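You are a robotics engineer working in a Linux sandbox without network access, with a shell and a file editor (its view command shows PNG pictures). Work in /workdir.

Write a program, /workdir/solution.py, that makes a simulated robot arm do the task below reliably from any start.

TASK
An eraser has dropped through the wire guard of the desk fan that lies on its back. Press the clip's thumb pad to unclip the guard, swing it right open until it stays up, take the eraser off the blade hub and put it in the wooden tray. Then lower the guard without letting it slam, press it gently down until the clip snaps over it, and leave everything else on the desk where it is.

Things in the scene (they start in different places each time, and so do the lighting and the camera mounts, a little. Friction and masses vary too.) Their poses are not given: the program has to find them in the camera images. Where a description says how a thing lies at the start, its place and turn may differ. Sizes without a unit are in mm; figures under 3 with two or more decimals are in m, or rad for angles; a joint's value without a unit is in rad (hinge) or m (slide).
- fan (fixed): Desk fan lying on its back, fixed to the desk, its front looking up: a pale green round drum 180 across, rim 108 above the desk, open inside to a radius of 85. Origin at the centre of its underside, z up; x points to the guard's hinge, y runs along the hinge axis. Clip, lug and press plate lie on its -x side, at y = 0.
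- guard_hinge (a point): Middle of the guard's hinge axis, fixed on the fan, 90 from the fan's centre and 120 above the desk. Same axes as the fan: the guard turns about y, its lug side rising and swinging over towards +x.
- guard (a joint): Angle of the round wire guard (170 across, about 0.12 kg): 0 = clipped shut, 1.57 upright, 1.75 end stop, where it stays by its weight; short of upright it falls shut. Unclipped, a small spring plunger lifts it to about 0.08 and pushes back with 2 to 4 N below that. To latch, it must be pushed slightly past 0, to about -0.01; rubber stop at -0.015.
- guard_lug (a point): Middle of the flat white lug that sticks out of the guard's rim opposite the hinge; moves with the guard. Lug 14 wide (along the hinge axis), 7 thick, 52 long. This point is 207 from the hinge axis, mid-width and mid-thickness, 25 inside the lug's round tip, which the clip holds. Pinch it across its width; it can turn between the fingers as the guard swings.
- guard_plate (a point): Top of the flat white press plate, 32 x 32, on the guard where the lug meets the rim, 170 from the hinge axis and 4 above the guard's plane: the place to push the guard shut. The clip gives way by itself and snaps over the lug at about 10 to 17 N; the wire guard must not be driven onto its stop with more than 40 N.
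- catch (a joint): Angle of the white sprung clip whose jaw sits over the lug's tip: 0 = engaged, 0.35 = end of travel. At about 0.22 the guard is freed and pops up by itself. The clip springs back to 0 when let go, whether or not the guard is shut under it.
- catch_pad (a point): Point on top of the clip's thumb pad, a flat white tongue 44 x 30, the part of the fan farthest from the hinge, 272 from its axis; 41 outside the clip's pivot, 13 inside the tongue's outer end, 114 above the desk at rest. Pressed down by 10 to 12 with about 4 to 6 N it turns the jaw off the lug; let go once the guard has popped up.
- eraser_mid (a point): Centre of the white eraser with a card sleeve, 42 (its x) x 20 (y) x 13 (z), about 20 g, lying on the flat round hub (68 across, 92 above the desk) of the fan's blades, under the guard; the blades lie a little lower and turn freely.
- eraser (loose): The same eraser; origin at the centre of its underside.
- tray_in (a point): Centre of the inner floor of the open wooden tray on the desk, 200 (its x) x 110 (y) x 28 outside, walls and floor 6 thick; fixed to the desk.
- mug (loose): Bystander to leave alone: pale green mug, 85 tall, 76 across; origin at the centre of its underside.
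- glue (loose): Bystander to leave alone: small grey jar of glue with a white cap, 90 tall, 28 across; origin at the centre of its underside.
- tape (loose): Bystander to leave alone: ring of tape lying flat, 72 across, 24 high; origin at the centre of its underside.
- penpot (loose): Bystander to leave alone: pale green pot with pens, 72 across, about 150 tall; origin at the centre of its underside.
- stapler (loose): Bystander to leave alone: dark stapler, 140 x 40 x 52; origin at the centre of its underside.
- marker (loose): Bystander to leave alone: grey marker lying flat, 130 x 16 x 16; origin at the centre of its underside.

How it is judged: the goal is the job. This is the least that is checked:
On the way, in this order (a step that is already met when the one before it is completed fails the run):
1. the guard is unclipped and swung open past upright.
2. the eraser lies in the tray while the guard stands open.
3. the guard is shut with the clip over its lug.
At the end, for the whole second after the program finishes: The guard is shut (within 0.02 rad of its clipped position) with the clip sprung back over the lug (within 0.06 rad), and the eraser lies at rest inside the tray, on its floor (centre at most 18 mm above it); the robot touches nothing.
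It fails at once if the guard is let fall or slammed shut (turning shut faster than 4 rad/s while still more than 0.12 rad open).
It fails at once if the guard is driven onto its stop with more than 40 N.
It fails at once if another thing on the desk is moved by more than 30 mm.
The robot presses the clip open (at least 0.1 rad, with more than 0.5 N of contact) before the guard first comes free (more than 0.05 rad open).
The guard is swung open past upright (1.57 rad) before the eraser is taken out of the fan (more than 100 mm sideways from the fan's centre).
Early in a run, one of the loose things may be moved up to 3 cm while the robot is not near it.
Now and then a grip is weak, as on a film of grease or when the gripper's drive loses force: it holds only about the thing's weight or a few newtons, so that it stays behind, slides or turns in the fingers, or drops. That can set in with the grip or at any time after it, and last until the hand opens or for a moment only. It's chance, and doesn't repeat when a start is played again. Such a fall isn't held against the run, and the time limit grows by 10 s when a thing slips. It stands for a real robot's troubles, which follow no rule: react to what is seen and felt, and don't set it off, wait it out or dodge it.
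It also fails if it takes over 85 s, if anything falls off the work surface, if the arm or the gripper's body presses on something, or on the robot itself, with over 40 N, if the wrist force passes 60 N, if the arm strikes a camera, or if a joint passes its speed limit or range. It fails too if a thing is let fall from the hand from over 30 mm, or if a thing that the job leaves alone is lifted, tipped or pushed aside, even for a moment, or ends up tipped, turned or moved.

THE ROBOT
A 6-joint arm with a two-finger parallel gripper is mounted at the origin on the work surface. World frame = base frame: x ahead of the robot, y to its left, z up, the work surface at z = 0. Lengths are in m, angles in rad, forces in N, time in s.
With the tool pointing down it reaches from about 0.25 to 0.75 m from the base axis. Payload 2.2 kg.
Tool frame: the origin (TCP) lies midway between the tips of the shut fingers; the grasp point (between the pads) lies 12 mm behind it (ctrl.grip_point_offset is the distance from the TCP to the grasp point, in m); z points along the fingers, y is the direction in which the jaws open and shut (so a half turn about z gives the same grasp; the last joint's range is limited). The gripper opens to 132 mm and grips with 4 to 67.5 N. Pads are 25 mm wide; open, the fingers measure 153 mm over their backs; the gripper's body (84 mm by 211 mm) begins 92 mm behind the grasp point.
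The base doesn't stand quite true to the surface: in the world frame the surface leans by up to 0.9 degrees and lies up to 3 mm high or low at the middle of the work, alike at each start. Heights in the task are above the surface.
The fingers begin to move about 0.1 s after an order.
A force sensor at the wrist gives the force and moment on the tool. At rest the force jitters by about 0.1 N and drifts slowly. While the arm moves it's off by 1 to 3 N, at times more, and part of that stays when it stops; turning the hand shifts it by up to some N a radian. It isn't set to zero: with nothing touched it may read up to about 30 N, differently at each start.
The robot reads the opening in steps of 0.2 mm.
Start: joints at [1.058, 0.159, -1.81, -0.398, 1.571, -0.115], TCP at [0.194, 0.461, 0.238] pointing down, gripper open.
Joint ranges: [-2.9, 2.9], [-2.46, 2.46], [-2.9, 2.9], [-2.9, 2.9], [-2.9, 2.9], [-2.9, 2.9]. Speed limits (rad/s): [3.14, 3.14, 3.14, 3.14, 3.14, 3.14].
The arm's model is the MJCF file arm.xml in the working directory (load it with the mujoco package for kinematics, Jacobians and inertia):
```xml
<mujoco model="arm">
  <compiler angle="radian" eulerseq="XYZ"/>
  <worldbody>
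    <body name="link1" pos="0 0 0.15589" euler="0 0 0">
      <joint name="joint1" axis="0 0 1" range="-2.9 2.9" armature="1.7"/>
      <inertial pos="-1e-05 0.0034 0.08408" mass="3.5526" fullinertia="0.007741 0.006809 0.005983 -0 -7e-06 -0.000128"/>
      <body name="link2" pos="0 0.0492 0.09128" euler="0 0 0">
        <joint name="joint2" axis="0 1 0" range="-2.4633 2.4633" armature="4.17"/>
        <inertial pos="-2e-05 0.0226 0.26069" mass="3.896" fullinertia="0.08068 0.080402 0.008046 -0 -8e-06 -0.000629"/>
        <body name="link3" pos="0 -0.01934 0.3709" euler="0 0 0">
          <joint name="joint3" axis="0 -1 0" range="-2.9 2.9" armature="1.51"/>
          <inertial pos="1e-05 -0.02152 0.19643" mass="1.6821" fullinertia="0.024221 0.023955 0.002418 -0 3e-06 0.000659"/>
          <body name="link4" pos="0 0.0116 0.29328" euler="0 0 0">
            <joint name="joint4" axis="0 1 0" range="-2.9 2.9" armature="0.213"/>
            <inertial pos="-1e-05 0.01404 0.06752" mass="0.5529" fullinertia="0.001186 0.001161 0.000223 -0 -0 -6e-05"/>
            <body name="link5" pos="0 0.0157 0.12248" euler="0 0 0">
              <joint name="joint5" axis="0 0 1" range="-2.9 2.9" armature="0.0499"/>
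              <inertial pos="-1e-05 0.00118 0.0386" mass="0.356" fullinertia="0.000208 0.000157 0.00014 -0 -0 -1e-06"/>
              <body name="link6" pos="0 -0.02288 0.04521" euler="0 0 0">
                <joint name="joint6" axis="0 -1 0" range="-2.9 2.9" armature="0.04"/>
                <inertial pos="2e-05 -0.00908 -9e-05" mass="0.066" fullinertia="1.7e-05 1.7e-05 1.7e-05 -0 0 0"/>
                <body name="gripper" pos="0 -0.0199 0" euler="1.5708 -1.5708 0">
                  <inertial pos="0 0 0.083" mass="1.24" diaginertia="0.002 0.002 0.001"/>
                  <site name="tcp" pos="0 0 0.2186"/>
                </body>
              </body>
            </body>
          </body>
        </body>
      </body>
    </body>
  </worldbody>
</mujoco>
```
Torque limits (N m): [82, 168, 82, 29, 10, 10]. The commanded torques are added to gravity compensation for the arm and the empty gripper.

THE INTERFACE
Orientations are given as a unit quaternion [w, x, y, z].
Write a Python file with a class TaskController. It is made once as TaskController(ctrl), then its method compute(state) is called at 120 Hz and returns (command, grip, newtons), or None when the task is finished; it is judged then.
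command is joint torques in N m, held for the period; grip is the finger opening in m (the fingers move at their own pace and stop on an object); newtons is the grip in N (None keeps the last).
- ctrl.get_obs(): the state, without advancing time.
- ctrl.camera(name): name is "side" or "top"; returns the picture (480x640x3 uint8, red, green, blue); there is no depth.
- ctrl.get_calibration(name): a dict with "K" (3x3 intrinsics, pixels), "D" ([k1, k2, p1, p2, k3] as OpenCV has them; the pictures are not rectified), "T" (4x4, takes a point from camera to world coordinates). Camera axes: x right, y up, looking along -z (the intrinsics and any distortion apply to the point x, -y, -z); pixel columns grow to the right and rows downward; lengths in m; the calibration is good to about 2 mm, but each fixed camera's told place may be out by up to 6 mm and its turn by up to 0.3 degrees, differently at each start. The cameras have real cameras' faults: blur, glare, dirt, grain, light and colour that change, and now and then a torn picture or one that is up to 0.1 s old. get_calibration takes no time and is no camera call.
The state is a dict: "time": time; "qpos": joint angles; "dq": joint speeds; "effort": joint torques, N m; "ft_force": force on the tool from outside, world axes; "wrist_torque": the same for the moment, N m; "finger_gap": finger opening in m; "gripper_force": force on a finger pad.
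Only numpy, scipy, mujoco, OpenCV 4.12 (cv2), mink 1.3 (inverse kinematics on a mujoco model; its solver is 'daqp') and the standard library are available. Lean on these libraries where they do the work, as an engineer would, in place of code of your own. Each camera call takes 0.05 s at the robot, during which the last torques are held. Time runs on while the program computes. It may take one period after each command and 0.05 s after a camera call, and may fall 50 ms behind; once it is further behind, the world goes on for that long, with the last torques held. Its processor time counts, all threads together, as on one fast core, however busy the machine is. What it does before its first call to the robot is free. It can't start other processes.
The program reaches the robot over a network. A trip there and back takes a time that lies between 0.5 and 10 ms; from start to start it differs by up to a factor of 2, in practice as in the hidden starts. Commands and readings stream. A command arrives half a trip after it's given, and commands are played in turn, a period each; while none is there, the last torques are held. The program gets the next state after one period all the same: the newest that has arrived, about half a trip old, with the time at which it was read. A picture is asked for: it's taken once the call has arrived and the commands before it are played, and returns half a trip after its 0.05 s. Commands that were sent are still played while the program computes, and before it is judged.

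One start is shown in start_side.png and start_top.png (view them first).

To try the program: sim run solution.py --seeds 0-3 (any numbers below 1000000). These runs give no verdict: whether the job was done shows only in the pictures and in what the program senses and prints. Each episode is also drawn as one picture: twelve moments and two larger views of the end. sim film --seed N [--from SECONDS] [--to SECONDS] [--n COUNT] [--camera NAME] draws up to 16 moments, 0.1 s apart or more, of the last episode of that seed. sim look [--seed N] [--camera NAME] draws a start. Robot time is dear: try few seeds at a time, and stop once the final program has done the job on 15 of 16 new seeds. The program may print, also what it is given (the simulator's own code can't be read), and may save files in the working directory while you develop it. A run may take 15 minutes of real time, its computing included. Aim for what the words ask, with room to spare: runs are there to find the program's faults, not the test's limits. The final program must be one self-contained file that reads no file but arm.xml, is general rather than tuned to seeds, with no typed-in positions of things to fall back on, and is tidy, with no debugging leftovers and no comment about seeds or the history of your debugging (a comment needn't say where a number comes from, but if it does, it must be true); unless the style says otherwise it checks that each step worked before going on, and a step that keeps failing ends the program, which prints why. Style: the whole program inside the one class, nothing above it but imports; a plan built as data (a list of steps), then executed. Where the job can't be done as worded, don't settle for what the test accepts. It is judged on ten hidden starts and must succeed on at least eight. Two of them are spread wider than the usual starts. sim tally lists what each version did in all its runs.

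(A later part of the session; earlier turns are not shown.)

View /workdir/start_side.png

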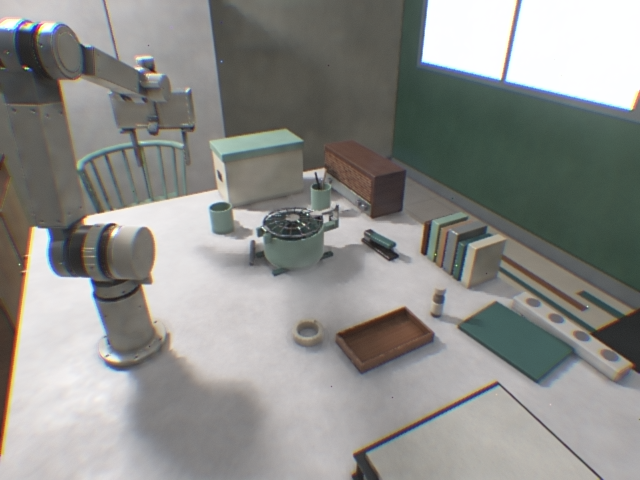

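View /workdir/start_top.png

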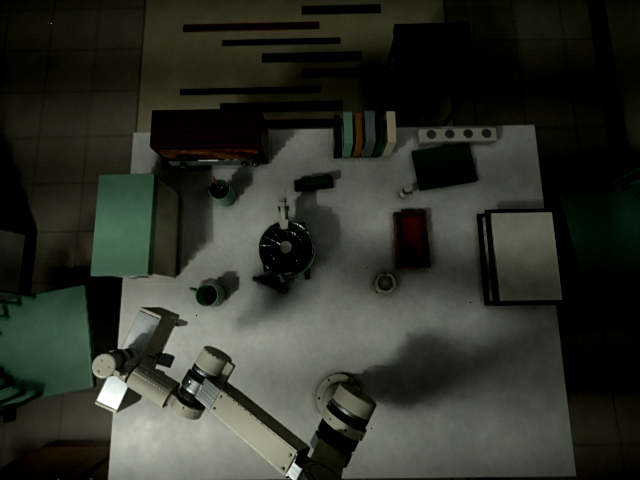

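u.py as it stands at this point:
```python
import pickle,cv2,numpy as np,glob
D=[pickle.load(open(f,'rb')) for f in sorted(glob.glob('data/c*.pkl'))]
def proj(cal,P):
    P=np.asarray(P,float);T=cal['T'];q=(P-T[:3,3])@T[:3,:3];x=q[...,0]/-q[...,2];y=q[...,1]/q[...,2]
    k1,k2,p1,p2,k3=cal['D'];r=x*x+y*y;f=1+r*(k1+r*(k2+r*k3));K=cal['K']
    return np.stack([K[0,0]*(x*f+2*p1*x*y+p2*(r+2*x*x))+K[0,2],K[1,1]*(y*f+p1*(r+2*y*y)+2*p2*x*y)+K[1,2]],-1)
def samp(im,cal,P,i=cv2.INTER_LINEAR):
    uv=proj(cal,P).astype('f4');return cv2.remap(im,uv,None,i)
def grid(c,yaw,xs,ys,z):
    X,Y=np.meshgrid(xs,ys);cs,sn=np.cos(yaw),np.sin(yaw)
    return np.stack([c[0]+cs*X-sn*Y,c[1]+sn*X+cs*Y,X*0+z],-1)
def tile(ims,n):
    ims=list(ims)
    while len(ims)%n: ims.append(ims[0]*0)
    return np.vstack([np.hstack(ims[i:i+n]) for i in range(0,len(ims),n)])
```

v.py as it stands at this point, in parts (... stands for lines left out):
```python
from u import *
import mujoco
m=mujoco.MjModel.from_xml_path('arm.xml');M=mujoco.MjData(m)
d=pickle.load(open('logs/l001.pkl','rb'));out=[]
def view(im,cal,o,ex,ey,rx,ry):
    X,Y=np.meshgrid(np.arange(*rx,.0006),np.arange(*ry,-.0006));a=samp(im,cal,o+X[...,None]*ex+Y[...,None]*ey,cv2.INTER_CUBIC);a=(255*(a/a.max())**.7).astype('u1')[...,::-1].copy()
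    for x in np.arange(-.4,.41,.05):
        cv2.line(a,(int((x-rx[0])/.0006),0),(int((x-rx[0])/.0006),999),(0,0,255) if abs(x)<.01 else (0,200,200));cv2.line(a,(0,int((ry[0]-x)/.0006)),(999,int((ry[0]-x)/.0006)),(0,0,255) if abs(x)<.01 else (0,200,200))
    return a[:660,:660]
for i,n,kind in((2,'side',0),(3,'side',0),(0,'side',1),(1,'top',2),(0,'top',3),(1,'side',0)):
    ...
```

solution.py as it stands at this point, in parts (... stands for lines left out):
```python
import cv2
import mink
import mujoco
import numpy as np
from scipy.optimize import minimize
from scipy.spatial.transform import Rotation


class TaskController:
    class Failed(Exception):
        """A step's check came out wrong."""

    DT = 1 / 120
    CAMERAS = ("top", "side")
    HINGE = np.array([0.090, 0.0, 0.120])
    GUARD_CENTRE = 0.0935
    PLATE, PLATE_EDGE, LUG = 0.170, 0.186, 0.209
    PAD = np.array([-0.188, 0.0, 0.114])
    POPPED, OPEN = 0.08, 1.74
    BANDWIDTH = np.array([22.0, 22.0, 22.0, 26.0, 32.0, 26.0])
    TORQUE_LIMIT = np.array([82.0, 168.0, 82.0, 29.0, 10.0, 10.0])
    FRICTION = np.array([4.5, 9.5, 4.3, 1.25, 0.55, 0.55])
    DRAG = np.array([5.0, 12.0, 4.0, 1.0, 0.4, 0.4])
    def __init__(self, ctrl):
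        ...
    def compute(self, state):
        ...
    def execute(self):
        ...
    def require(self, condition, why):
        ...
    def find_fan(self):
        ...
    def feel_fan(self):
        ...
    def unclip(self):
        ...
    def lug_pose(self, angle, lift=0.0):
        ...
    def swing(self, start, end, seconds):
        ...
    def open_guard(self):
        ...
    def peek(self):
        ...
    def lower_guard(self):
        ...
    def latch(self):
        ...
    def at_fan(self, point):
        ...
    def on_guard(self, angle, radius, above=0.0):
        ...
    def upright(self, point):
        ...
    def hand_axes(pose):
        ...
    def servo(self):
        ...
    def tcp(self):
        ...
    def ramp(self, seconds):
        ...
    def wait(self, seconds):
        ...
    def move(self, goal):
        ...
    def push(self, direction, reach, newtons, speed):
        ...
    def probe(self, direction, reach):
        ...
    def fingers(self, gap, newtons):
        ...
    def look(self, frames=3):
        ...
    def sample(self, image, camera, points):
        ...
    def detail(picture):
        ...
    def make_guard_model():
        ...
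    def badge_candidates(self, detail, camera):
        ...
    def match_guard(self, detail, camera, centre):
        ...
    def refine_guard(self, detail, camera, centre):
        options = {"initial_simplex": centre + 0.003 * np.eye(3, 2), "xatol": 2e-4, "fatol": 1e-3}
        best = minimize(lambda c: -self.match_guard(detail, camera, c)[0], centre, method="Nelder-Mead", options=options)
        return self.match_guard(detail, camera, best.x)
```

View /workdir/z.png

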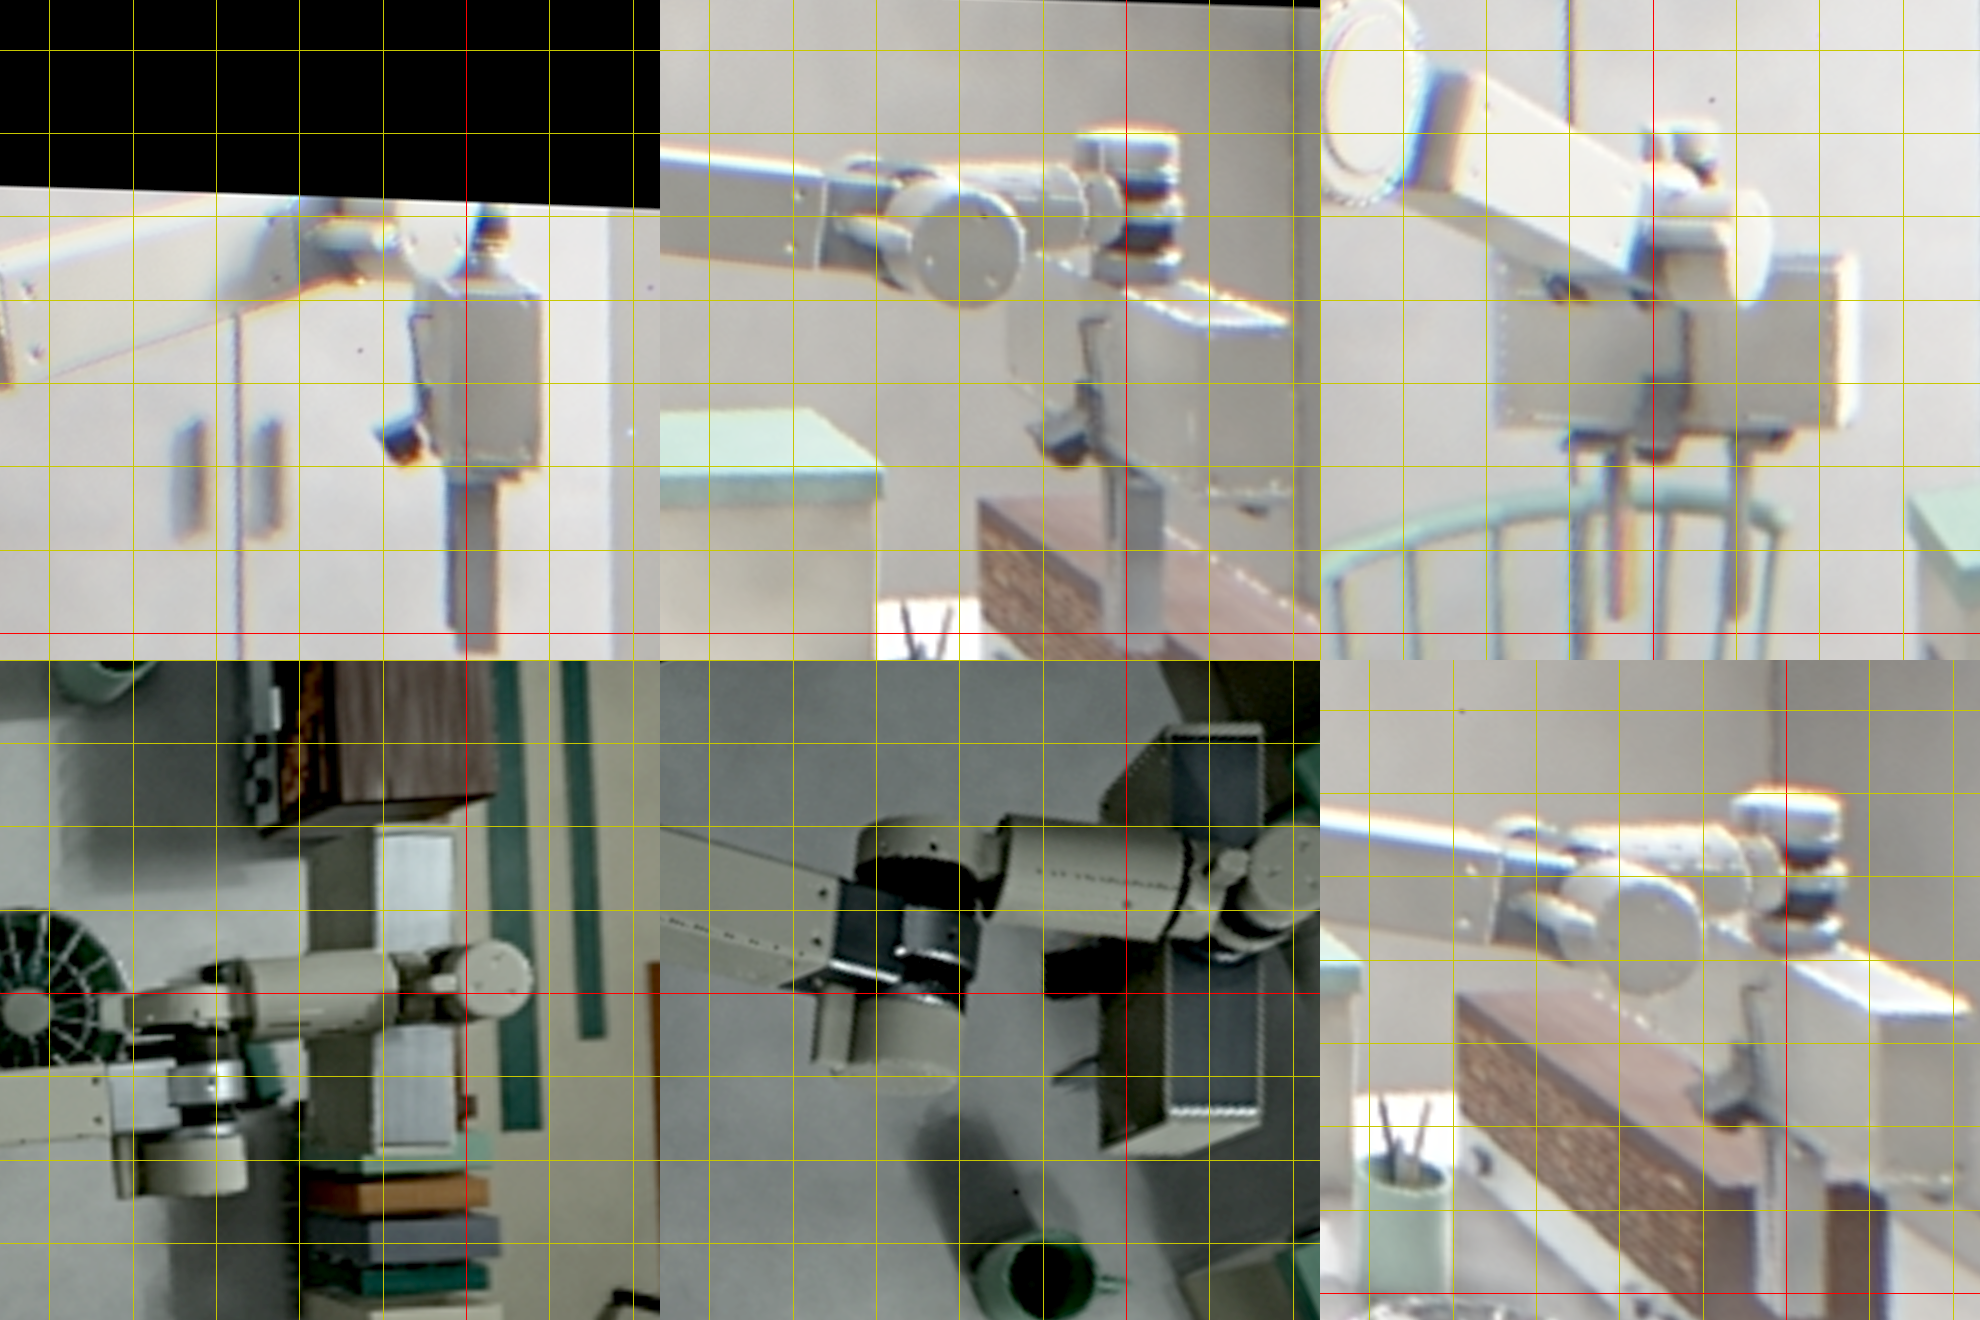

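```bash
cd /workdir; cat > solution.py <<'E'
import itertools
from collections import Counter, namedtuple

import cv2
import mink
import mujoco
import numpy as np
from scipy.optimize import minimize
from scipy.spatial.transform import Rotation


class TaskController:
    """Takes the eraser out of the desk fan, puts it in the tray and clips the guard shut again.

    The cameras find the fan roughly, touch makes that exact, and the cameras are then registered
    to what was felt. Each step of the plan is a generator that yields once per control period.
    A hand pose is (x, y, z, heading, lean): the jaws open across the heading, and a positive
    lean tips the hand's body towards the heading.
    """

    class Failed(Exception):
        """A step's check came out wrong."""

    Step = namedtuple("Step", "name action back_to skip_if", defaults=(None, None))
    Sighting = namedtuple("Sighting", "score place point yaw")

    DT = 1 / 120
    UP = np.array([0.0, 0.0, 1.0])
    CAMERAS = ("top", "side")
    TRIES = 4

    # The fan, in its own frame. Places on the guard are distances from the hinge axis.
    HINGE = np.array([0.090, 0.0, 0.120])
    GUARD_CENTRE, PLATE, PLATE_EDGE, LUG = 0.0935, 0.170, 0.186, 0.209
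    PLATE_TOP, LUG_WIDTH = 0.004, 0.014
    STOP, CLIPPED, POPPED, OPEN = -0.015, 0.03, 0.08, 1.74
    PAD = np.array([-0.188, 0.0, 0.114])
    PAD_STROKE = np.array([-0.58, 0.0, -0.81])  # the pad swings outwards as it goes down
    HUB_TOP, HUB_RADIUS, DRUM_RADIUS = 0.092, 0.034, 0.085

    TRAY_HALF, TRAY_FLOOR = np.array([0.100, 0.055]), 0.006
    ERASER, ERASER_BARE = np.array([0.042, 0.020, 0.013]), 0.015
    # How the eraser's (sleeve, bare end) stand out from each background, in warmth and in lightness.
    ERASER_LOOKS = {"fan": ((1.0, 0.3), (0.7, 1.0)), "tray": ((0.0, -1.0), (0.5, 1.0)), "desk": ((1.0, 0.0), (-1.0, 0.0))}

    # The arm.
    FINGER_HALF_WIDTH, EMPTY_GAP = 0.0125, 0.008
    CARRY_HEIGHT, OVER_GUARD = 0.165, 0.39
    BANDWIDTH = np.array([22.0, 22.0, 22.0, 26.0, 32.0, 26.0])
    FRICTION = np.array([4.5, 9.5, 4.3, 1.25, 0.55, 0.55])
    DRAG = np.array([5.0, 12.0, 4.0, 1.0, 0.4, 0.4])
    TORQUE_LIMIT = np.array([82.0, 168.0, 82.0, 29.0, 10.0, 10.0])

    def __init__(self, ctrl):
        cv2.setNumThreads(1)
        self.ctrl = ctrl
        self.model = self.make_model()
        self.data = mujoco.MjData(self.model)
        self.config = mink.Configuration(self.model)
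        self.trial = mink.Configuration(self.model)
        self.task = mink.FrameTask("tcp", "site", position_cost=1.0, orientation_cost=0.3)
        self.joint_range = mink.ConfigurationLimit(self.model)
        self.joint_speed = mink.VelocityLimit(self.model, {f"joint{i}": 2.4 for i in range(1, 7)})
        self.guard_points, self.guard_shade, self.guard_weight = self.make_guard_pattern()
        self.calibration = {name: dict(ctrl.get_calibration(name)) for name in self.CAMERAS}

        self.state = ctrl.get_obs()
        self.config.update(self.state["qpos"])
        hand = self.config.get_transform_frame_to_world("tcp", "site").as_matrix()
        self.pose = np.r_[hand[:3, 3], np.arctan2(hand[1, 0], hand[0, 0]), 0.0]
        self.reach(self.config, self.pose)
        self.speed, self.integral = np.zeros((2, 6))
        self.force = np.array(self.state["ft_force"])
        self.free_force = self.force.copy()
        self.gap, self.newtons = 0.06, 30.0

        self.fan = self.fan_yaw = self.fan_axes = self.seen_at = None
        self.tray = self.tray_yaw = self.bare_desk = None
        self.eraser = self.grasp = self.route = None
        self.registered = False
        self.guard = 0.0

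        def eraser_in_tray():
            return self.eraser.place == "tray"

        self.plan = [
            self.Step("find the fan", self.find_fan),
            self.Step("feel for the lug", self.feel_fan),
            self.Step("unclip the guard", self.unclip, skip_if=lambda: self.guard > self.CLIPPED),
            self.Step("swing the guard open", self.open_guard, "unclip the guard", lambda: self.guard > np.pi / 2),
            self.Step("see that it stays up", self.check_open, "unclip the guard"),
            self.Step("find the tray", self.find_tray),
            self.Step("find the eraser", self.find_eraser, "see that it stays up"),
            self.Step("pick the eraser up", self.pick, "see that it stays up", eraser_in_tray),
            self.Step("put it in the tray", self.place, "see that it stays up", eraser_in_tray),
            self.Step("see that it is in the tray", self.check_tray, "see that it stays up", eraser_in_tray),
            self.Step("lower the guard", self.lower_guard, skip_if=lambda: self.guard < np.pi / 2),
            self.Step("press the guard shut", self.latch, "lower the guard"),
            self.Step("see that it is clipped", self.check_shut, "lower the guard"),
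        ]
        self.pictures = None
        self.runner = self.execute()

    def compute(self, state):
        self.state = state
        self.force += 0.4 * (state["ft_force"] - self.force)
        if next(self.runner, "finished") == "finished":
            return None
        return self.servo(), self.gap, self.newtons

    # ------------------------------------------------------------------ running the plan

    def execute(self):
        names = [step.name for step in self.plan]
        failures, index, recovering = Counter(), 0, False
        while index < len(self.plan):
            step = self.plan[index]
            try:
                if recovering:
                    yield from self.recover()
                    recovering = False
                if not (step.skip_if and step.skip_if()):
                    yield from step.action()
                    self.report(f"{step.name}: done")
                index += 1
            except self.Failed as why:
                failures[step.name] += 1
                self.report(f"{step.name}: failed, {why}")
                if failures[step.name] >= self.TRIES:
                    self.report(f"giving up: could not {step.name} in {self.TRIES} tries")
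                    return
                index, recovering = names.index(step.back_to or step.name), True
        self.report("the eraser is in the tray and the guard is clipped shut")

    def recover(self):
        """Let go, get out of the way and see afresh how things stand."""
        self.pictures = None
        if self.fan is None:
            return
        self.pose[:3] = self.tcp()
        yield from self.fingers(max(self.gap, self.state["finger_gap"] + 0.014), 20.0)
        yield from self.move(self.raised(self.pose, 0.03), guarded=False)
        yield from self.survey()

    def require(self, condition, why):
        if not condition:
            raise self.Failed(why)

    def report(self, text):
        print(f"{self.state['time']:5.1f} s  {text}")

    # ------------------------------------------------------------------ the steps

    def find_fan(self):
        pictures = yield from self.look()
        detail = {name: self.detail(pictures[name]) for name in self.CAMERAS}
        for lead, other in itertools.permutations(self.CAMERAS):
            fits = {lead: self.fit_guard(detail[lead], lead, self.badge_candidates(detail[lead], lead))}
            if fits[lead][1].max() > 0.4:
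                break
        else:
            raise self.Failed("no fan guard in the pictures")
        nearby = fits[lead][0] + np.mgrid[-4:5, -5:6].reshape(2, -1).T * 0.005
        fits[other] = self.fit_guard(detail[other], other, nearby)
        self.seen_at = {name: centre for name, (centre, scores) in fits.items() if scores.max() > 0.28}
        scores = sum(fits[name][1] for name in self.seen_at)
        self.fan_yaw = 2 * np.pi * scores.argmax() / len(scores)
        self.fan_axes = Rotation.from_euler("z", self.fan_yaw).as_matrix()
        trust = [2.5 if name == "top" else 1.0 for name in self.seen_at]
        centre = np.average(list(self.seen_at.values()), axis=0, weights=trust)
        self.fan = np.r_[centre, 0.0] + self.fan_axes[:, 0] * (self.GUARD_CENTRE - self.HINGE[0])

    def feel_fan(self):
        """Touch the plate's top, both sides of the lug and the plate's outer edge."""
        along, across, _ = self.fan_axes.T
        self.gap, self.newtons = 0.0, 40.0
        plate = self.on_guard(self.STOP, self.PLATE, self.PLATE_TOP)
        yield from self.move(self.hand_at(plate + 0.08 * self.UP))
        yield from self.move(self.hand_at(plate + 0.012 * self.UP))
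        touch = yield from self.probe(-self.UP, 0.025, newtons=7.0)
        self.fan[2] += touch[2] - plate[2]

        self.gap = 0.044
        yield from self.move(self.hand_at(self.on_guard(0.0, self.LUG, 0.028)))
        yield from self.move(self.hand_at(self.on_guard(0.0, self.LUG, -0.006)))
        left = yield from self.probe(across, 0.032)
        yield from self.move(self.hand_at(left - 0.008 * across))
        right = yield from self.probe(-across, 0.032)
        self.fan += across * (((left + right) / 2 - self.fan) @ across)
        width = self.state["finger_gap"] - (left - right) @ across
        if width > self.LUG_WIDTH + 0.004:  # the fingers straddle the plate or the clip's narrower jaw
            self.fan += along * (0.009 if width > 0.029 else -0.009)
            raise self.Failed(f"felt something {width * 1000:.0f} mm wide in place of the lug")

        yield from self.move(self.hand_at(self.on_guard(0.0, self.LUG, -0.006)))
        yield from self.fingers(0.021, 40.0)
        touch = yield from self.probe(along, 0.025)
        self.fan += along * ((touch - self.on_guard(0.0, self.PLATE_EDGE + self.FINGER_HALF_WIDTH)) @ along)
        yield from self.move(self.hand_at(self.on_guard(0.0, self.LUG - 0.004, 0.04)))
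        self.register_cameras()

    def unclip(self):
        pad, stroke = self.at_fan(self.PAD), self.fan_axes @ self.PAD_STROKE
        ready = self.hand_at(pad - 0.004 * stroke)
        above = self.hand_at(ready[:3] + 0.045 * self.UP)
        self.gap, self.newtons = 0.0, 40.0
        yield from self.move(above)
        yield from self.move(ready)
        yield from self.push(stroke, 0.024, 9.0)
        yield from self.wait(0.25)
        depth = pad[2] - self.tcp()[2]
        yield from self.move(self.hand_at(pad - 0.002 * stroke + 0.008 * self.UP))
        yield from self.move(above)
        self.require(depth > 0.008, f"the pad went down only {depth * 1000:.0f} mm")

    def open_guard(self):
        yield from self.pinch_lug(self.POPPED, 0.04)
        yield from self.swing(self.POPPED, self.OPEN)
        yield from self.fingers(0.04, 15.0)
        self.pictures = None

    def check_open(self):
        if self.pictures is None:
            yield from self.survey()
        self.require(self.guard > np.pi / 2, "the guard is down")

    def find_tray(self):
        if self.tray is None:
            score, centre, yaw = self.fit_tray(self.pictures)
            self.require(score > 0.25, "no tray in the pictures")
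            self.tray, self.tray_yaw, self.bare_desk = np.r_[centre, self.fan[2]], yaw, self.pictures
        yield

    def find_eraser(self):
        """On the hub it is, unless it has slipped from the fingers since."""
        sightings = [self.spot_eraser(self.pictures, "fan", self.fan, self.HUB_RADIUS, self.HUB_TOP)]
        if self.eraser is not None:
            sightings += [self.spot_eraser(self.pictures, "fan", self.fan, self.DRUM_RADIUS, self.HUB_TOP - drop) for drop in (0.008, 0.016)]
            sightings.append(self.spot_eraser(self.pictures, "tray", self.tray, 0.11, self.TRAY_FLOOR))
            sightings.append(self.spot_eraser(self.pictures, "desk", (self.fan + self.tray) / 2, 0.35, 0.0))
        best = max(sightings, key=lambda sighting: sighting.score)
        print(sightings)
        self.require(best.score > 0.3, "no eraser in the pictures")
        self.eraser = best
        if best.place != "tray":
            self.grasp = self.plan_grasp(best)
            self.route = self.plan_route(self.grasp[0])
        yield

    def pick(self):
        pose, width = self.grasp
        self.gap, self.newtons = width + 0.024, 20.0
        yield from self.move(np.r_[pose[:2], self.OVER_GUARD, pose[3:]])
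        yield from self.move(self.raised(pose, 0.02))
        on_desk = self.eraser.place == "desk"  # the desk's height is known less well than the hub's
        if (yield from self.push(-self.UP, 0.03 if on_desk else 0.02, 4.0, speed=0.03)):
            self.require(self.tcp()[2] < pose[2] + 0.006, "a finger landed on something")
            yield from self.move(self.raised(np.r_[self.tcp(), self.pose[3:]], 0.0015))
        yield from self.grip(15.0, width + 0.012)
        yield from self.move(self.raised(self.pose, 0.012), pace=0.5, holding=True)

    def place(self):
        for pose in self.route[:-1]:
            yield from self.move(pose, pace=0.75, holding=True)
        yield from self.move(self.raised(self.route[-1], 0.025), pace=0.75, holding=True)
        landed = yield from self.push(-self.UP, 0.04, 3.0, speed=0.025)
        self.require(landed, "felt no floor under the eraser")
        yield from self.fingers(self.state["finger_gap"] + 0.014, 15.0)
        yield from self.move(self.raised(self.pose, 0.03))

    def check_tray(self):
        self.gap = 0.04
        yield from self.move(np.r_[self.pose[:2], self.OVER_GUARD, self.pose[3:]])
        yield from self.move(self.raised(self.lug_pose(self.OPEN), 0.07))
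        pictures = yield from self.look()
        sighting = self.spot_eraser(pictures, "tray", self.tray, 0.11, self.TRAY_FLOOR)
        print(sighting)
        self.require(sighting.score > 0.3, "no eraser to be seen in the tray")
        self.eraser = sighting

    def lower_guard(self):
        yield from self.pinch_lug(self.OPEN, 0.07)
        yield from self.swing(self.OPEN, self.POPPED)
        yield from self.fingers(0.034, 15.0)
        yield from self.move(self.raised(self.pose, 0.03))
        self.guard = self.POPPED

    def latch(self):
        """Press the plate until the guard meets its rubber stop, by when the clip has snapped over."""
        plate = self.on_guard(self.STOP, self.PLATE, self.PLATE_TOP)
        self.gap, self.newtons = 0.0, 40.0
        yield from self.move(self.hand_at(plate + 0.035 * self.UP))
        yield from self.move(self.hand_at(plate + 0.022 * self.UP))
        yield from self.push(-self.UP, 0.021, 24.0, speed=0.014)
        if self.force[2] - self.free_force[2] < 24.0:
            yield from self.push(-self.UP, 0.003, 8.0, speed=0.005)
        yield from self.wait(0.15)
        short = self.tcp()[2] - plate[2]
        yield from self.move(self.raised(self.pose, 0.03))
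        self.require(short < 0.0015, f"the guard stopped {short * 1000:.1f} mm short")

    def check_shut(self):
        yield from self.survey()
        self.require(self.guard < self.CLIPPED, f"the guard stands at {self.guard:.2f} rad")

    # ------------------------------------------------------------------ actions the steps share

    def survey(self):
        """Park the arm clear of both cameras' views, take pictures and read the guard's angle."""
        bearing = np.arctan2(self.fan[1], self.fan[0]) + 0.7
        park = np.r_[0.4 * np.cos(bearing), 0.4 * np.sin(bearing), self.OVER_GUARD, self.fan_yaw - np.pi, 0.0]
        if self.pose[2] < self.OVER_GUARD - 0.01:
            inwards = min(1.0, 0.68 / np.hypot(*self.pose[:2]))
            yield from self.move(np.r_[inwards * self.pose[:2], self.OVER_GUARD, self.pose[3:]])
        yield from self.move(park)
        self.pictures = yield from self.look()
        if self.registered:
            self.guard = self.read_guard_angle(self.pictures)

    def pinch_lug(self, angle, from_above):
        self.gap, self.newtons = 0.034, 20.0
        yield from self.move(self.raised(self.lug_pose(angle), from_above))
        yield from self.move(self.lug_pose(angle))
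        yield from self.grip(15.0, self.LUG_WIDTH + 0.004)

    def swing(self, start, end):
        """Carry the lug along its arc, giving way to forces so as not to strain the hinge or the grip."""
        zero, give = self.force.copy(), np.zeros(3)
        path = []
        for share in self.ramp(3.6):
            angle = start + share * (end - start)
            axes = self.fan_axes @ Rotation.from_euler("y", angle).as_matrix()
            load = (self.force - zero) @ axes
            slack = np.array([2.0, 2.0, 4.0])
            give = np.clip(give + 0.001 * (load - np.clip(load, -slack, slack)) * self.DT, -0.01, 0.01)
            self.pose = self.lug_pose(angle) + np.r_[axes @ give, 0.0, 0.0]
            path.append(self.pose)
            if self.state["finger_gap"] < self.EMPTY_GAP or np.linalg.norm(load) > 28.0:
                break
            yield
        else:
            return
        self.require(self.state["finger_gap"] >= self.EMPTY_GAP, "the lug slipped from the fingers")
        yield from self.wait(0.2)
        for share in self.ramp(3.6):  # back to where the guard can be let go without falling
            self.pose = path[round((1 - share) * (len(path) - 1))].copy()
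            yield
        raise self.Failed("the guard jammed")

    def grip(self, newtons, widest):
        """Close on something, taking hold anew if the grip feels weak."""
        opening = self.gap
        for _ in range(2):
            yield from self.fingers(0.0, newtons)
            gap = self.state["finger_gap"]
            self.require(gap > self.EMPTY_GAP, "the fingers closed on nothing")
            self.require(gap < widest, f"the fingers closed on something {gap * 1000:.0f} mm wide")
            if self.state["gripper_force"] > 0.5 * newtons:
                return
            self.report("the grip is weak, taking hold again")
            yield from self.fingers(opening, newtons)
        raise self.Failed("the grip stays weak")

    # ------------------------------------------------------------------ geometry and clearance

    def at_fan(self, point):
        return self.fan + point @ self.fan_axes.T

    def on_guard(self, angle, radius, above=0.0, across=0.0):
        c, s = np.cos(angle), np.sin(angle)
        offset = np.broadcast_arrays(above * s - radius * c, across, above * c + radius * s)
        return self.at_fan(self.HINGE + np.stack(offset, axis=-1))

    def hand_at(self, point):
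        """Jaws along the hinge axis and fingers down, leaning only if the arm would be too stretched."""
        stretch = np.hypot(np.hypot(*point[:2]) - 0.168, point[2] + 0.014) - 0.645
        return np.r_[point, self.fan_yaw - np.pi, -max(0.0, stretch) / 0.26]

    def lug_pose(self, angle):
        return self.hand_at(self.on_guard(angle, self.LUG) - self.ctrl.grip_point_offset * self.UP)

    @staticmethod
    def raised(pose, height):
        return pose + [0.0, 0.0, height, 0.0, 0.0]

    @staticmethod
    def headings(yaw, point):
        """The two headings along a line, each as near as can be to the middle of the last joint's range."""
        bearing = np.arctan2(point[1], point[0])
        turns = [(yaw + half - bearing + np.pi) % (2 * np.pi) - np.pi for half in (0.0, np.pi)]
        return [bearing + turn for turn in sorted(turns, key=abs) if abs(turn) < 2.3]

    @classmethod
    def make_model(cls):
        """The arm with rough hulls, and the fan (guard open) and the tray as obstacles to be placed."""
        spec = mujoco.MjSpec.from_file("arm.xml")
        box, capsule = mujoco.mjtGeom.mjGEOM_BOX, mujoco.mjtGeom.mjGEOM_CAPSULE
        hull, obstacle = {"contype": 1, "conaffinity": 0, "margin": 0.03}, {"contype": 0, "conaffinity": 1}
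        for link, radius, ends in [("link3", 0.040, [0, -0.035, 0, 0, -0.035, 0.293]),
                                   ("link4", 0.040, [0, -0.085, 0, 0, 0.010, 0]),
                                   ("link4", 0.032, [0, 0.016, 0, 0, 0.016, 0.168])]:
            spec.body(link).add_geom(type=capsule, size=[radius, 0, 0], fromto=ends, **hull)
        for size, pos in [([0.042, 0.106, 0.058], [0, 0, 0.057]),
                          ([0.015, 0.018, 0.020], [-0.050, 0, 0.100]),
                          ([cls.FINGER_HALF_WIDTH, 0.034, 0.052], [0, 0, 0.167])]:
            spec.body("gripper").add_geom(type=box, size=size, pos=pos, **hull)

        fan = spec.worldbody.add_body(name="fan", mocap=True)
        for a in np.arange(16) * np.pi / 8:
            fan.add_geom(type=box, size=[0.003, 0.018, 0.054], pos=[0.088 * np.cos(a), 0.088 * np.sin(a), 0.054], euler=[0, 0, a], **obstacle)
        fan.add_geom(type=box, size=[0.053, 0.016, 0.046], pos=[-0.143, 0, 0.097], **obstacle)
        guard = fan.add_body(pos=cls.HINGE, euler=[0, cls.OPEN, 0])
        guard.add_geom(type=mujoco.mjtGeom.mjGEOM_CYLINDER, size=[0.088, 0.008, 0], pos=[-cls.GUARD_CENTRE, 0, 0.004], **obstacle)
        guard.add_geom(type=capsule, size=[0.008, 0, 0], fromto=[-0.170, 0, 0, -0.226, 0, 0], **obstacle)
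        tray = spec.worldbody.add_body(name="tray", mocap=True)
        length, width = cls.TRAY_HALF
        for side in (-1, 1):
            tray.add_geom(type=box, size=[length, 0.003, 0.014], pos=[0, side * (width - 0.003), 0.014], **obstacle)
            tray.add_geom(type=box, size=[0.003, width, 0.014], pos=[side * (length - 0.003), 0, 0.014], **obstacle)
        return spec.compile()

    def clearance(self, waypoints):
        """Least distance between the arm and the obstacles along a path; negative if it is blocked or out of reach."""
        self.trial.update(self.config.q)
        data = self.data
        data.mocap_pos[:] = self.fan, self.tray
        data.mocap_quat[:] = [[np.cos(yaw / 2), 0, 0, np.sin(yaw / 2)] for yaw in (self.fan_yaw, self.tray_yaw)]
        least = 0.03
        for start, end in itertools.pairwise(waypoints):
            for pose in np.linspace(start, end, 7):
                if not self.reach(self.trial, pose):
                    return -1.0
                data.qpos[:] = self.trial.q
                mujoco.mj_kinematics(self.model, data)
                mujoco.mj_collision(self.model, data)
                least = data.contact.dist.min(initial=least)
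        return least

    def clearest(self, options, path_of, enough):
        """The first option whose path has enough room, or else the one with the most."""
        rated = []
        for option in options:
            rated.append((self.clearance(path_of(option)), option))
            if rated[-1][0] >= enough:
                break
        room, option = max(rated, key=lambda pair: pair[0])
        print("room", len(rated), room, option)
        self.require(room > 0.001, "no room for the hand")
        return option

    def plan_grasp(self, eraser):
        """Across the eraser's width if possible, leaning as little as the open guard allows."""
        options = []
        for (yaw, width), lean in itertools.product([(eraser.yaw, self.ERASER[1]), (eraser.yaw + np.pi / 2, self.ERASER[0])],
                                                    [0.0, 0.15, -0.15, 0.3, -0.3, 0.42, -0.42]):
            tip = eraser.point + (0.003 + self.FINGER_HALF_WIDTH * np.sin(abs(lean))) * self.UP
            for heading in self.headings(yaw, tip):
                shift = 0.003 * np.sin(lean) * np.array([np.cos(heading), np.sin(heading), 0.0])
                options.append((np.r_[tip - shift, heading, lean], width))
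        return self.clearest(options, lambda option: [option[0], self.raised(option[0], 0.2)], 0.018)

    def plan_route(self, grasp):
        """Poses from the grasp to the tray's floor, round the open guard, jaws along the tray if possible."""
        height = self.fan[2] + self.CARRY_HEIGHT
        lifted = np.r_[grasp[:2], height, grasp[3:]]
        side = np.sign((self.tray - self.fan) @ self.fan_axes[:, 1])
        detours = [[]] + [[np.r_[self.at_fan(np.array([x, side * 0.2, self.CARRY_HEIGHT])), grasp[3:]]] for x in (-0.02, -0.08)]
        options = []
        for turn, detour in itertools.product([np.pi / 2, np.pi / 3, -np.pi / 3, 0.0], detours):
            for heading in sorted(self.headings(self.tray_yaw + turn, self.tray), key=lambda h: abs(h - grasp[3])):
                down = np.r_[self.tray + (self.TRAY_FLOOR + 0.005) * self.UP, heading, np.clip(grasp[4], -0.15, 0.15)]
                options.append([lifted, *detour, np.r_[down[:2], height, down[3:]], down])
        return self.clearest(options, lambda route: route + [self.raised(route[-1], 0.38)], 0.018)

    # ------------------------------------------------------------------ motion

    def aim(self, pose):
        axes = Rotation.from_euler("ZYX", [pose[3], pose[4], np.pi]).as_matrix()
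        self.task.set_target(mink.SE3.from_rotation_and_translation(mink.SO3.from_matrix(axes), pose[:3]))

    def reach(self, config, pose):
        """Solve the inverse kinematics in place; say whether the pose was reached."""
        self.aim(pose)
        for _ in range(30):
            if np.linalg.norm(self.task.compute_error(config)) < 1e-3:
                return True
            step = mink.solve_ik(config, [self.task], 1.0, "daqp", damping=1e-4, limits=[self.joint_range])
            config.integrate_inplace(step / max(1.0, 2 * np.abs(step).max()), 1.0)
        return False

    def servo(self):
        """Joint torques that track self.pose: inertia-scaled PID with inertia and friction fed forward."""
        self.aim(self.pose)
        error = self.config.q - self.state["qpos"]
        speed = mink.solve_ik(self.config, [self.task], self.DT, "daqp", damping=1e-6, limits=[self.joint_range, self.joint_speed])
        self.config.integrate_inplace(speed, self.DT)
        accel = np.clip((speed - self.speed) / self.DT, -8.0, 8.0)
        self.speed = speed
        self.integral = np.clip(self.integral + 4.0 * error * self.DT, -0.02, 0.02)

        inertia, w = np.zeros((6, 6)), self.BANDWIDTH
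        self.data.qpos[:] = self.state["qpos"]
        mujoco.mj_fwdPosition(self.model, self.data)
        mujoco.mj_fullM(self.model, self.data, inertia)
        torque = (inertia @ accel
                  + (inertia * np.outer(w, w)) @ (error + self.integral)
                  + 1.5 * (inertia * np.sqrt(np.outer(w, w))) @ (speed - self.state["dq"])
                  + self.FRICTION * np.tanh((speed + 5.0 * error) / 0.012) + self.DRAG * speed)
        return np.clip(torque, -self.TORQUE_LIMIT, self.TORQUE_LIMIT)

    def tcp(self):
        self.data.qpos[:] = self.state["qpos"]
        mujoco.mj_kinematics(self.model, self.data)
        return self.data.site("tcp").xpos.copy()

    def ramp(self, seconds):
        t = np.linspace(0.0, 1.0, int(seconds / self.DT) + 2)[1:]
        return t ** 3 * (10 - 15 * t + 6 * t * t)

    def wait(self, seconds):
        for _ in range(round(seconds / self.DT)):
            yield

    def move(self, goal, pace=1.0, holding=False, guarded=True):
        """A smooth straight move, which fails on a collision or if what is held gets lost."""
        start, change = self.pose.copy(), goal - self.pose
        way = max(np.linalg.norm(change[:3]), 0.25 * np.abs(change[3:]).max())
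        limit = 10.0 + max(12.0, np.linalg.norm(self.force - self.free_force))
        for share in self.ramp(max(0.25, way / 0.3, np.sqrt(way / 0.2)) / pace):
            self.pose = start + share * change
            self.require(not guarded or np.linalg.norm(self.force - self.free_force) < limit, "the hand ran into something")
            yield
        self.require(not holding or self.state["finger_gap"] > self.EMPTY_GAP, "the eraser slipped from the fingers")

    def push(self, direction, distance, newtons, speed=0.02):
        """Creep along a direction; say whether the resistance grew by the given force within the distance."""
        yield from self.wait(0.12)
        zero, gone, pace = self.force.copy(), 0.0, 0.0
        while gone < distance:
            if (zero - self.force) @ direction > newtons:
                return True
            pace = min(speed, pace + 0.2 * self.DT)
            gone += pace * self.DT
            self.pose = self.pose + np.r_[direction * pace * self.DT, 0.0, 0.0]
            yield
        return False

    def probe(self, direction, distance, newtons=3.0):
        """Where the fingertips are when they touch something; backs off afterwards."""
        touched = yield from self.push(direction, distance, newtons)
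        self.require(touched, "felt nothing where the fan should be")
        point = self.tcp()
        yield from self.move(np.r_[point - 0.004 * direction, self.pose[3:]])
        return point

    def fingers(self, gap, newtons):
        """Order the fingers and wait until they have stopped."""
        self.gap, self.newtons = gap, newtons
        yield from self.wait(0.2)
        for _ in range(30):
            before = self.state["finger_gap"]
            yield from self.wait(0.07)
            if abs(self.state["finger_gap"] - before) < 0.0003:
                return

    # ------------------------------------------------------------------ vision

    def look(self):
        """The median of three pictures from each camera, which gets rid of a torn or stale one."""
        yield from self.wait(0.2)
        shots = {name: [] for name in self.CAMERAS}
        for _, name in itertools.product(range(3), self.CAMERAS):
            shots[name].append(self.ctrl.camera(name))
            yield
        return {name: np.maximum(np.minimum(a, b), np.minimum(np.maximum(a, b), c)).astype(np.float32)
                for name, (a, b, c) in shots.items()}

    def sample(self, image, camera, points):
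        """The image's values at a grid of world points."""
        cal = self.calibration[camera]
        local = (points - cal["T"][:3, 3]) @ cal["T"][:3, :3]
        x, y = -local[..., 0] / local[..., 2], local[..., 1] / local[..., 2]
        k1, k2, p1, p2, k3 = cal["D"]
        r = x * x + y * y
        radial = 1 + r * (k1 + r * (k2 + r * k3))
        u = cal["K"][0, 0] * (x * radial + 2 * p1 * x * y + p2 * (r + 2 * x * x)) + cal["K"][0, 2]
        v = cal["K"][1, 1] * (y * radial + 2 * p2 * x * y + p1 * (r + 2 * y * y)) + cal["K"][1, 2]
        return cv2.remap(image, u.astype(np.float32), v.astype(np.float32), cv2.INTER_LINEAR, borderMode=cv2.BORDER_REPLICATE)

    def register_cameras(self):
        """Shift each camera so that it sees the guard where the fingers felt it."""
        felt = self.on_guard(0.0, self.GUARD_CENTRE) - self.HINGE[2] * self.UP
        for name, centre in self.seen_at.items():
            placed = self.calibration[name]["T"].copy()
            placed[:3, 3] += felt - np.r_[centre, 0.0]
            self.calibration[name]["T"] = placed
        self.registered = True

    @staticmethod
    def plane(xs, ys, z):
        x, y = np.meshgrid(xs, ys)
        return np.dstack([x, y, np.full_like(x, z)])

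    @staticmethod
    def detail(picture):
        """Fine detail with the local brightness and contrast taken out."""
        grey = np.sqrt(picture.mean(axis=2) + 4)
        fine = grey - cv2.GaussianBlur(grey, (0, 0), 5)
        return fine / (np.sqrt(cv2.GaussianBlur(fine * fine, (0, 0), 8)) + 0.15)

    @staticmethod
    def warmth_and_lightness(colours):
        red, green, blue = np.moveaxis(np.log(colours + 8), -1, 0)
        return np.array([red - (green + blue) / 2, (red + green) / 2])

    @classmethod
    def make_guard_pattern(cls):
        """The shut guard on a polar grid about its centre: badge, plate, 16 spokes and two rings on a low dome."""
        r, a = np.meshgrid(np.arange(0.013, 0.088, 0.002), np.arange(256) * np.pi / 128, indexing="ij")
        x, y = r * np.cos(a), r * np.sin(a)
        solids = [r - 0.020, np.maximum(abs(x + cls.PLATE - cls.GUARD_CENTRE), abs(y)) - 0.016]
        wires = [(0.7, r * (a % (np.pi / 8) - np.pi / 16)), (0.35, r - 0.052), (0.4, r - 0.085)]
        shade = np.max([0.5 - 0.5 * np.tanh(d / 0.0024) for d in solids]
                       + [shine * np.exp(-(d / 0.002) ** 2) for shine, d in wires], axis=0)
        weight = r / r.sum()
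        shade -= (shade * weight).sum()
        shade /= np.sqrt((shade ** 2 * weight).sum())
        return np.dstack([x, y, np.interp(r, [0.020, 0.052, 0.085], [0.130, 0.1255, 0.121])]), shade, weight

    def badge_candidates(self, detail, camera):
        """Places within the arm's reach that show a bright disc the size of the guard's badge."""
        points = self.plane(np.arange(0.2, 0.8, 0.002), np.arange(-0.45, 0.45, 0.002), self.guard_points[0, 0, 2])
        r = np.hypot(*np.mgrid[-18:19, -18:19]) * 0.002
        disc, ring = r < 0.018, (r > 0.022) & (r < 0.036)
        response = cv2.filter2D(self.sample(detail, camera, points), -1, disc / disc.sum() - ring / ring.sum())
        peaks = response == cv2.dilate(response, np.ones((15, 15)))
        return points[peaks][np.argsort(-response[peaks])[:40], :2]

    def match_guard(self, detail, camera, points):
        """Correlation of the picture with the guard's pattern, for every turn of the pattern."""
        seen = self.sample(detail, camera, points)
        seen = seen - (seen * self.guard_weight).sum()
        spectrum = (np.fft.rfft(seen * self.guard_weight) * np.fft.rfft(self.guard_shade).conj()).sum(axis=0)
        return 8 * np.fft.irfft(spectrum, 8 * seen.shape[1]) / np.sqrt((seen ** 2 * self.guard_weight).sum() + 1e-6)

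    def fit_guard(self, detail, camera, candidates):
        def scores(centre):
            return self.match_guard(detail, camera, self.guard_points + np.r_[centre, 0.0])

        start = max(candidates, key=lambda centre: scores(centre).max())
        options = {"initial_simplex": start + 0.003 * np.eye(3, 2), "xatol": 2e-4, "fatol": 1e-3}
        centre = minimize(lambda c: -scores(c).max(), start, method="Nelder-Mead", options=options).x
        return centre, scores(centre)

    def read_guard_angle(self, pictures):
        """Left alone, the guard lies on the fan or stands at its end stop: not seen lying, it stands."""
        x, y, z = np.moveaxis(self.guard_points, -1, 0)
        angles = np.arange(-0.02, 0.16, 0.005)
        scores = np.zeros(len(angles))
        for name in self.seen_at:
            detail = self.detail(pictures[name])
            scores += [self.match_guard(detail, name, self.on_guard(angle, self.GUARD_CENTRE - x, z - self.HINGE[2], y))[0] for angle in angles]
        print("guard", scores.max() / len(self.seen_at), angles[scores.argmax()])
        return angles[scores.argmax()] if scores.max() > 0.3 * len(self.seen_at) else self.OPEN

    def fit_tray(self, pictures):
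        """The rectangle of the tray's size that is warmest in colour against its surroundings."""
        step = 0.005
        points = self.plane(np.arange(0.1, 0.85, step), np.arange(-0.65, 0.65, step), self.fan[2] + 0.016)
        wood = 0.0
        for name in self.CAMERAS:
            warmth = self.warmth_and_lightness(self.sample(pictures[name], name, points))[0]
            wood = wood + np.clip((warmth - np.median(warmth)) / 0.3, 0, 1) / 2
        y, x = np.mgrid[-28:29, -28:29] * step
        fits = []
        for yaw in np.arange(36) * np.pi / 36:
            c, s = np.cos(yaw), np.sin(yaw)
            outside = np.maximum(abs(x * c + y * s) - self.TRAY_HALF[0], abs(y * c - x * s) - self.TRAY_HALF[1])
            inside = np.clip(0.5 - outside / step, 0, 1)
            border = np.clip(5.0 - outside / step, 0, 1) - inside
            _, score, _, (column, row) = cv2.minMaxLoc(cv2.filter2D(wood, -1, inside / inside.sum() - border / border.sum()))
            fits.append((score, points[row, column, :2], yaw))
        return max(fits, key=lambda fit: fit[0])

    def eraser_masks(self, yaw, view, step, size):
        """Sleeve and bare end as seen along a direction, drawn on the plane of the eraser's top."""
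        length, width, height = self.ERASER
        turn = Rotation.from_euler("z", yaw).as_matrix()
        masks = []
        for ends in [(-length / 2, length / 2 - self.ERASER_BARE), (length / 2 - self.ERASER_BARE, length / 2)]:
            corners = np.array(list(itertools.product(ends, (-width / 2, width / 2), (-height, 0.0)))) @ turn.T
            flat = corners[:, :2] - corners[:, 2:] * view[:2] / view[2]
            mask = np.zeros((4 * size, 4 * size), np.uint8)
            cv2.fillConvexPoly(mask, cv2.convexHull(np.round(4 * flat / step + 2 * size - 0.5).astype(np.int32)), 255)
            masks.append(cv2.resize(mask, (size, size), interpolation=cv2.INTER_AREA).astype(np.float32) / 255)
        return np.array(masks) / np.maximum(1.0, masks[0] + masks[1])

    def spot_eraser(self, pictures, place, centre, radius, level):
        """The best match for the eraser lying at a level; outside the fan only what has changed counts."""
        step, turns = (0.003, 24) if place == "desk" else (0.002, 60)
        size = 2 * round(0.034 / step) + 1
        span = np.arange(-radius - 0.034, radius + 0.034, step)
        points = self.plane(centre[0] + span, centre[1] + span, self.fan[2] + level + self.ERASER[2])
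        from_fan = np.linalg.norm(points[..., :2] - self.fan[:2], axis=-1)
        in_tray = (abs(((points - self.tray) @ Rotation.from_euler("z", self.tray_yaw).as_matrix())[..., :2]) < self.TRAY_HALF - 0.008).all(axis=-1)
        on_blades = level < self.HUB_TOP
        allowed = {"fan": (from_fan < radius) & (from_fan > self.HUB_RADIUS * on_blades), "tray": in_tray,
                   "desk": ~in_tray & (from_fan > self.DRUM_RADIUS)}[place]

        views = []
        for name in self.CAMERAS:
            maps = self.warmth_and_lightness(self.sample(pictures[name], name, points))
            if place != "fan":
                maps -= self.warmth_and_lightness(self.sample(self.bare_desk[name], name, points))
            spreads = [np.sqrt(abs(cv2.blur(m * m, (size, size)) - cv2.blur(m, (size, size)) ** 2) + 0.04 ** 2) for m in maps]
            views.append((self.calibration[name]["T"][:3, 3] - centre - level * self.UP, maps, spreads))

        sightings = []
        for yaw in np.arange(turns) * 2 * np.pi / turns:
            score = 0.0
            for view, maps, spreads in views:
                masks = self.eraser_masks(yaw, view, step, size)
                for values, spread, look in zip(maps, spreads, self.ERASER_LOOKS[place]):
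                    pattern = np.tensordot(look, masks, 1)
                    score = score + cv2.filter2D(values, -1, (pattern - pattern.mean()) / (pattern.std() * pattern.size)) / spread / 4
            _, best, _, (column, row) = cv2.minMaxLoc(np.where(allowed, score, -1.0))
            sightings.append(self.Sighting(best, place, points[row, column] - self.ERASER[2] * self.UP, yaw))
        return max(sightings, key=lambda sighting: sighting.score)
E
python - <<'E'
s=open('solution.py').read()
s=s.replace("(0.009 if width > 0.029 else -0.009)","(-0.009 if width > 0.029 else 0.009)")
open('solution.py','w').write(s)
E
sed -i "s/'seen','calibration'/'seen_at','calibration'/; s/'offset','eraser')}/'offset')}/" wrap.txt
cat > off.py <<'E'
from u import *
import time,copy
from solution import TaskController as T
class C:
    grip_point_offset=.0115
    def __init__(s,cal):s.cal=copy.deepcopy(cal)
    def get_calibration(s,n):return s.cal[n]
    def get_obs(s):return D[0]['st'][0]
def run(g):
    for _ in g:pass
def mk(cal,p):
    c=T(C(cal))
    def look():
        yield
        return {n:v.astype('f4') for n,v in p.items()}
    c.look=look;return c
if __name__=='__main__':
  d=pickle.load(open('logs/l001.pkl','rb'));c=mk(d['calibration'],d['pics'][0][2]);run(c.find_fan());c.fan=d['fan'];c.register_cameras()
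  P=[{n:v.astype('f4') for n,v in p[2].items()} for p in d['pics']]
  for p in P:c.read_guard_angle(p)
  c.pictures=P[2];t=time.process_time();run(c.find_tray());print(c.tray,c.tray_yaw,time.process_time()-t);run(c.find_eraser());print(time.process_time()-t);run(c.find_eraser());print(time.process_time()-t)
  for d in D:
    p={n:np.median(d[n][:3],0).astype('f4') for n in('top','side')};c=mk(d['cal'],p);run(c.find_fan());print(c.fan.round(3),round(np.degrees(c.fan_yaw),1),len(c.seen_at),c.fit_tray(p))
E
OMP_NUM_THREADS=1 python off.py
```

```text
guard 0.5888763674707449 3.469446951953614e-18
guard 0.4204196022693053 0.08000000000000002
guard 0.07349540991314048 0.0050000000000000044
guard 0.3199952232085753 3.469446951953614e-18
[ 0.525      -0.305       0.00102792] 0.08726646259971647 0.45309448699999955
[Sighting(score=0.779767632484436, place='fan', point=array([0.56101186, 0.09074829, 0.09302792]), yaw=np.float64(5.654866776461628))]
room 4 0.03 (array([ 0.56029462,  0.0912694 ,  0.09972193, -0.62831853,  0.3       ]), np.float64(0.02))
room 1 0.03 [array([ 0.56029462,  0.0912694 ,  0.16602792, -0.62831853,  0.3       ]), array([ 0.525     , -0.305     ,  0.16602792, -1.48352986,  0.15      ]), array([ 0.525     , -0.305     ,  0.01202792, -1.48352986,  0.15      ])]
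1.6245572769999992
[Sighting(score=0.779767632484436, place='fan', point=array([0.56101186, 0.09074829, 0.09302792]), yaw=np.float64(5.654866776461628)), Sighting(score=0.2598722279071808, place='fan', point=array([0.49401186, 0.03774829, 0.08502792]), yaw=np.float64(2.4085543677521746)), Sighting(score=0.3240910768508911, place='fan', point=array([0.57401186, 0.11574829, 0.07702792]), yaw=np.float64(5.1312680008633285)), Sighting(score=0.0, place='tray', point=array([ 0.439     , -0.359     ,  0.00702792]), yaw=np.float64(0.0)), Sighting(score=0.0, place='desk', point=array([ 0.15500593, -0.49212585,  0.00102792]), yaw=np.float64(0.0))]
room 4 0.03 (array([ 0.56029462,  0.0912694 ,  0.09972193, -0.62831853,  0.3       ]), np.float64(0.02))
room 1 0.03 [array([ 0.56029462,  0.0912694 ,  0.16602792, -0.62831853,  0.3       ]), array([ 0.525     , -0.305     ,  0.16602792, -1.48352986,  0.15      ]), array([ 0.525     , -0.305     ,  0.01202792, -1.48352986,  0.15      ])]
11.188595085000001
[0.544 0.155 0.   ] 150.3 2 (0.6736354231834412, array([ 0.56 , -0.365]), np.float64(2.879793265790644))
[0.55  0.092 0.   ] 177.0 2 (0.6503238081932068, array([ 0.525, -0.3  ]), np.float64(0.0))
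[ 0.481 -0.011  0.   ] 126.9 2 (0.5347775816917419, array([ 0.52 , -0.335]), np.float64(2.9670597283903604))
[0.557 0.019 0.   ] 137.5 2 (0.6341800093650818, array([ 0.53, -0.25]), np.float64(0.0))
[ 0.516 -0.011  0.   ] 177.9 2 (0.6962988972663879, array([ 0.55 , -0.325]), np.float64(2.9670597283903604))
[0.51  0.093 0.   ] 208.7 2 (0.723692774772644, array([ 0.42 , -0.275]), np.float64(0.0))
[0.496 0.13  0.   ] 178.2 2 (0.6469741463661194, array([ 0.39 , -0.305]), np.float64(0.2617993877991494))
[0.534 0.159 0.   ] 148.0 2 (0.7005404233932495, array([ 0.49 , -0.375]), np.float64(3.0543261909900767))
[0.512 0.114 0.   ] 208.1 2 (0.2614915370941162, array([ 0.41, -0.34]), np.float64(2.9670597283903604))
[0.514 0.078 0.   ] 202.7 2 (0.6133744120597839, array([ 0.485, -0.26 ]), np.float64(2.879793265790644))
[0.581 0.04  0.   ] 163.1 2 (0.6967726349830627, array([ 0.45 , -0.265]), np.float64(3.0543261909900767))
[0.52 0.07 0.  ] 177.4 2 (0.5327423214912415, array([ 0.59 , -0.215]), np.float64(0.0))
[0.515 0.141 0.   ] 139.0 2 (0.6669951677322388, array([ 0.42, -0.24]), np.float64(0.0))
[0.502 0.133 0.   ] 182.8 2 (0.5929619669914246, array([ 0.635, -0.21 ]), np.float64(0.17453292519943295))
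[ 0.515 -0.036  0.   ] 203.4 2 (0.6057764887809753, array([ 0.555, -0.39 ]), np.float64(2.879793265790644))
[ 0.534 -0.     0.   ] 157.3 2 (0.5510511994361877, array([ 0.56, -0.18]), np.float64(0.2617993877991494))
[0.524 0.12  0.   ] 156.8 2 (0.6574031710624695, array([ 0.355, -0.23 ]), np.float64(0.17453292519943295))
[0.54  0.076 0.   ] 178.6 2 (0.7227139472961426, array([ 0.56 , -0.355]), np.float64(0.08726646259971647))
[0.489 0.023 0.   ] 125.3 2 (0.5794500112533569, array([ 0.4 , -0.29]), np.float64(0.17453292519943295))
[0.444 0.141 0.   ] 140.8 2 (0.6338168978691101, array([ 0.37 , -0.225]), np.float64(3.0543261909900767))
[0.521 0.094 0.   ] 194.1 2 (0.6846086978912354, array([ 0.41 , -0.225]), np.float64(3.0543261909900767))
[0.526 0.139 0.   ] 139.2 2 (0.5079084038734436, array([ 0.57 , -0.205]), np.float64(0.08726646259971647))
[ 0.539 -0.001  0.   ] 168.0 2 (0.6895458102226257, array([ 0.4  , -0.305]), np.float64(2.879793265790644))
[0.541 0.007 0.   ] 148.4 2 (0.6846479773521423, array([ 0.465, -0.355]), np.float64(3.0543261909900767))
```

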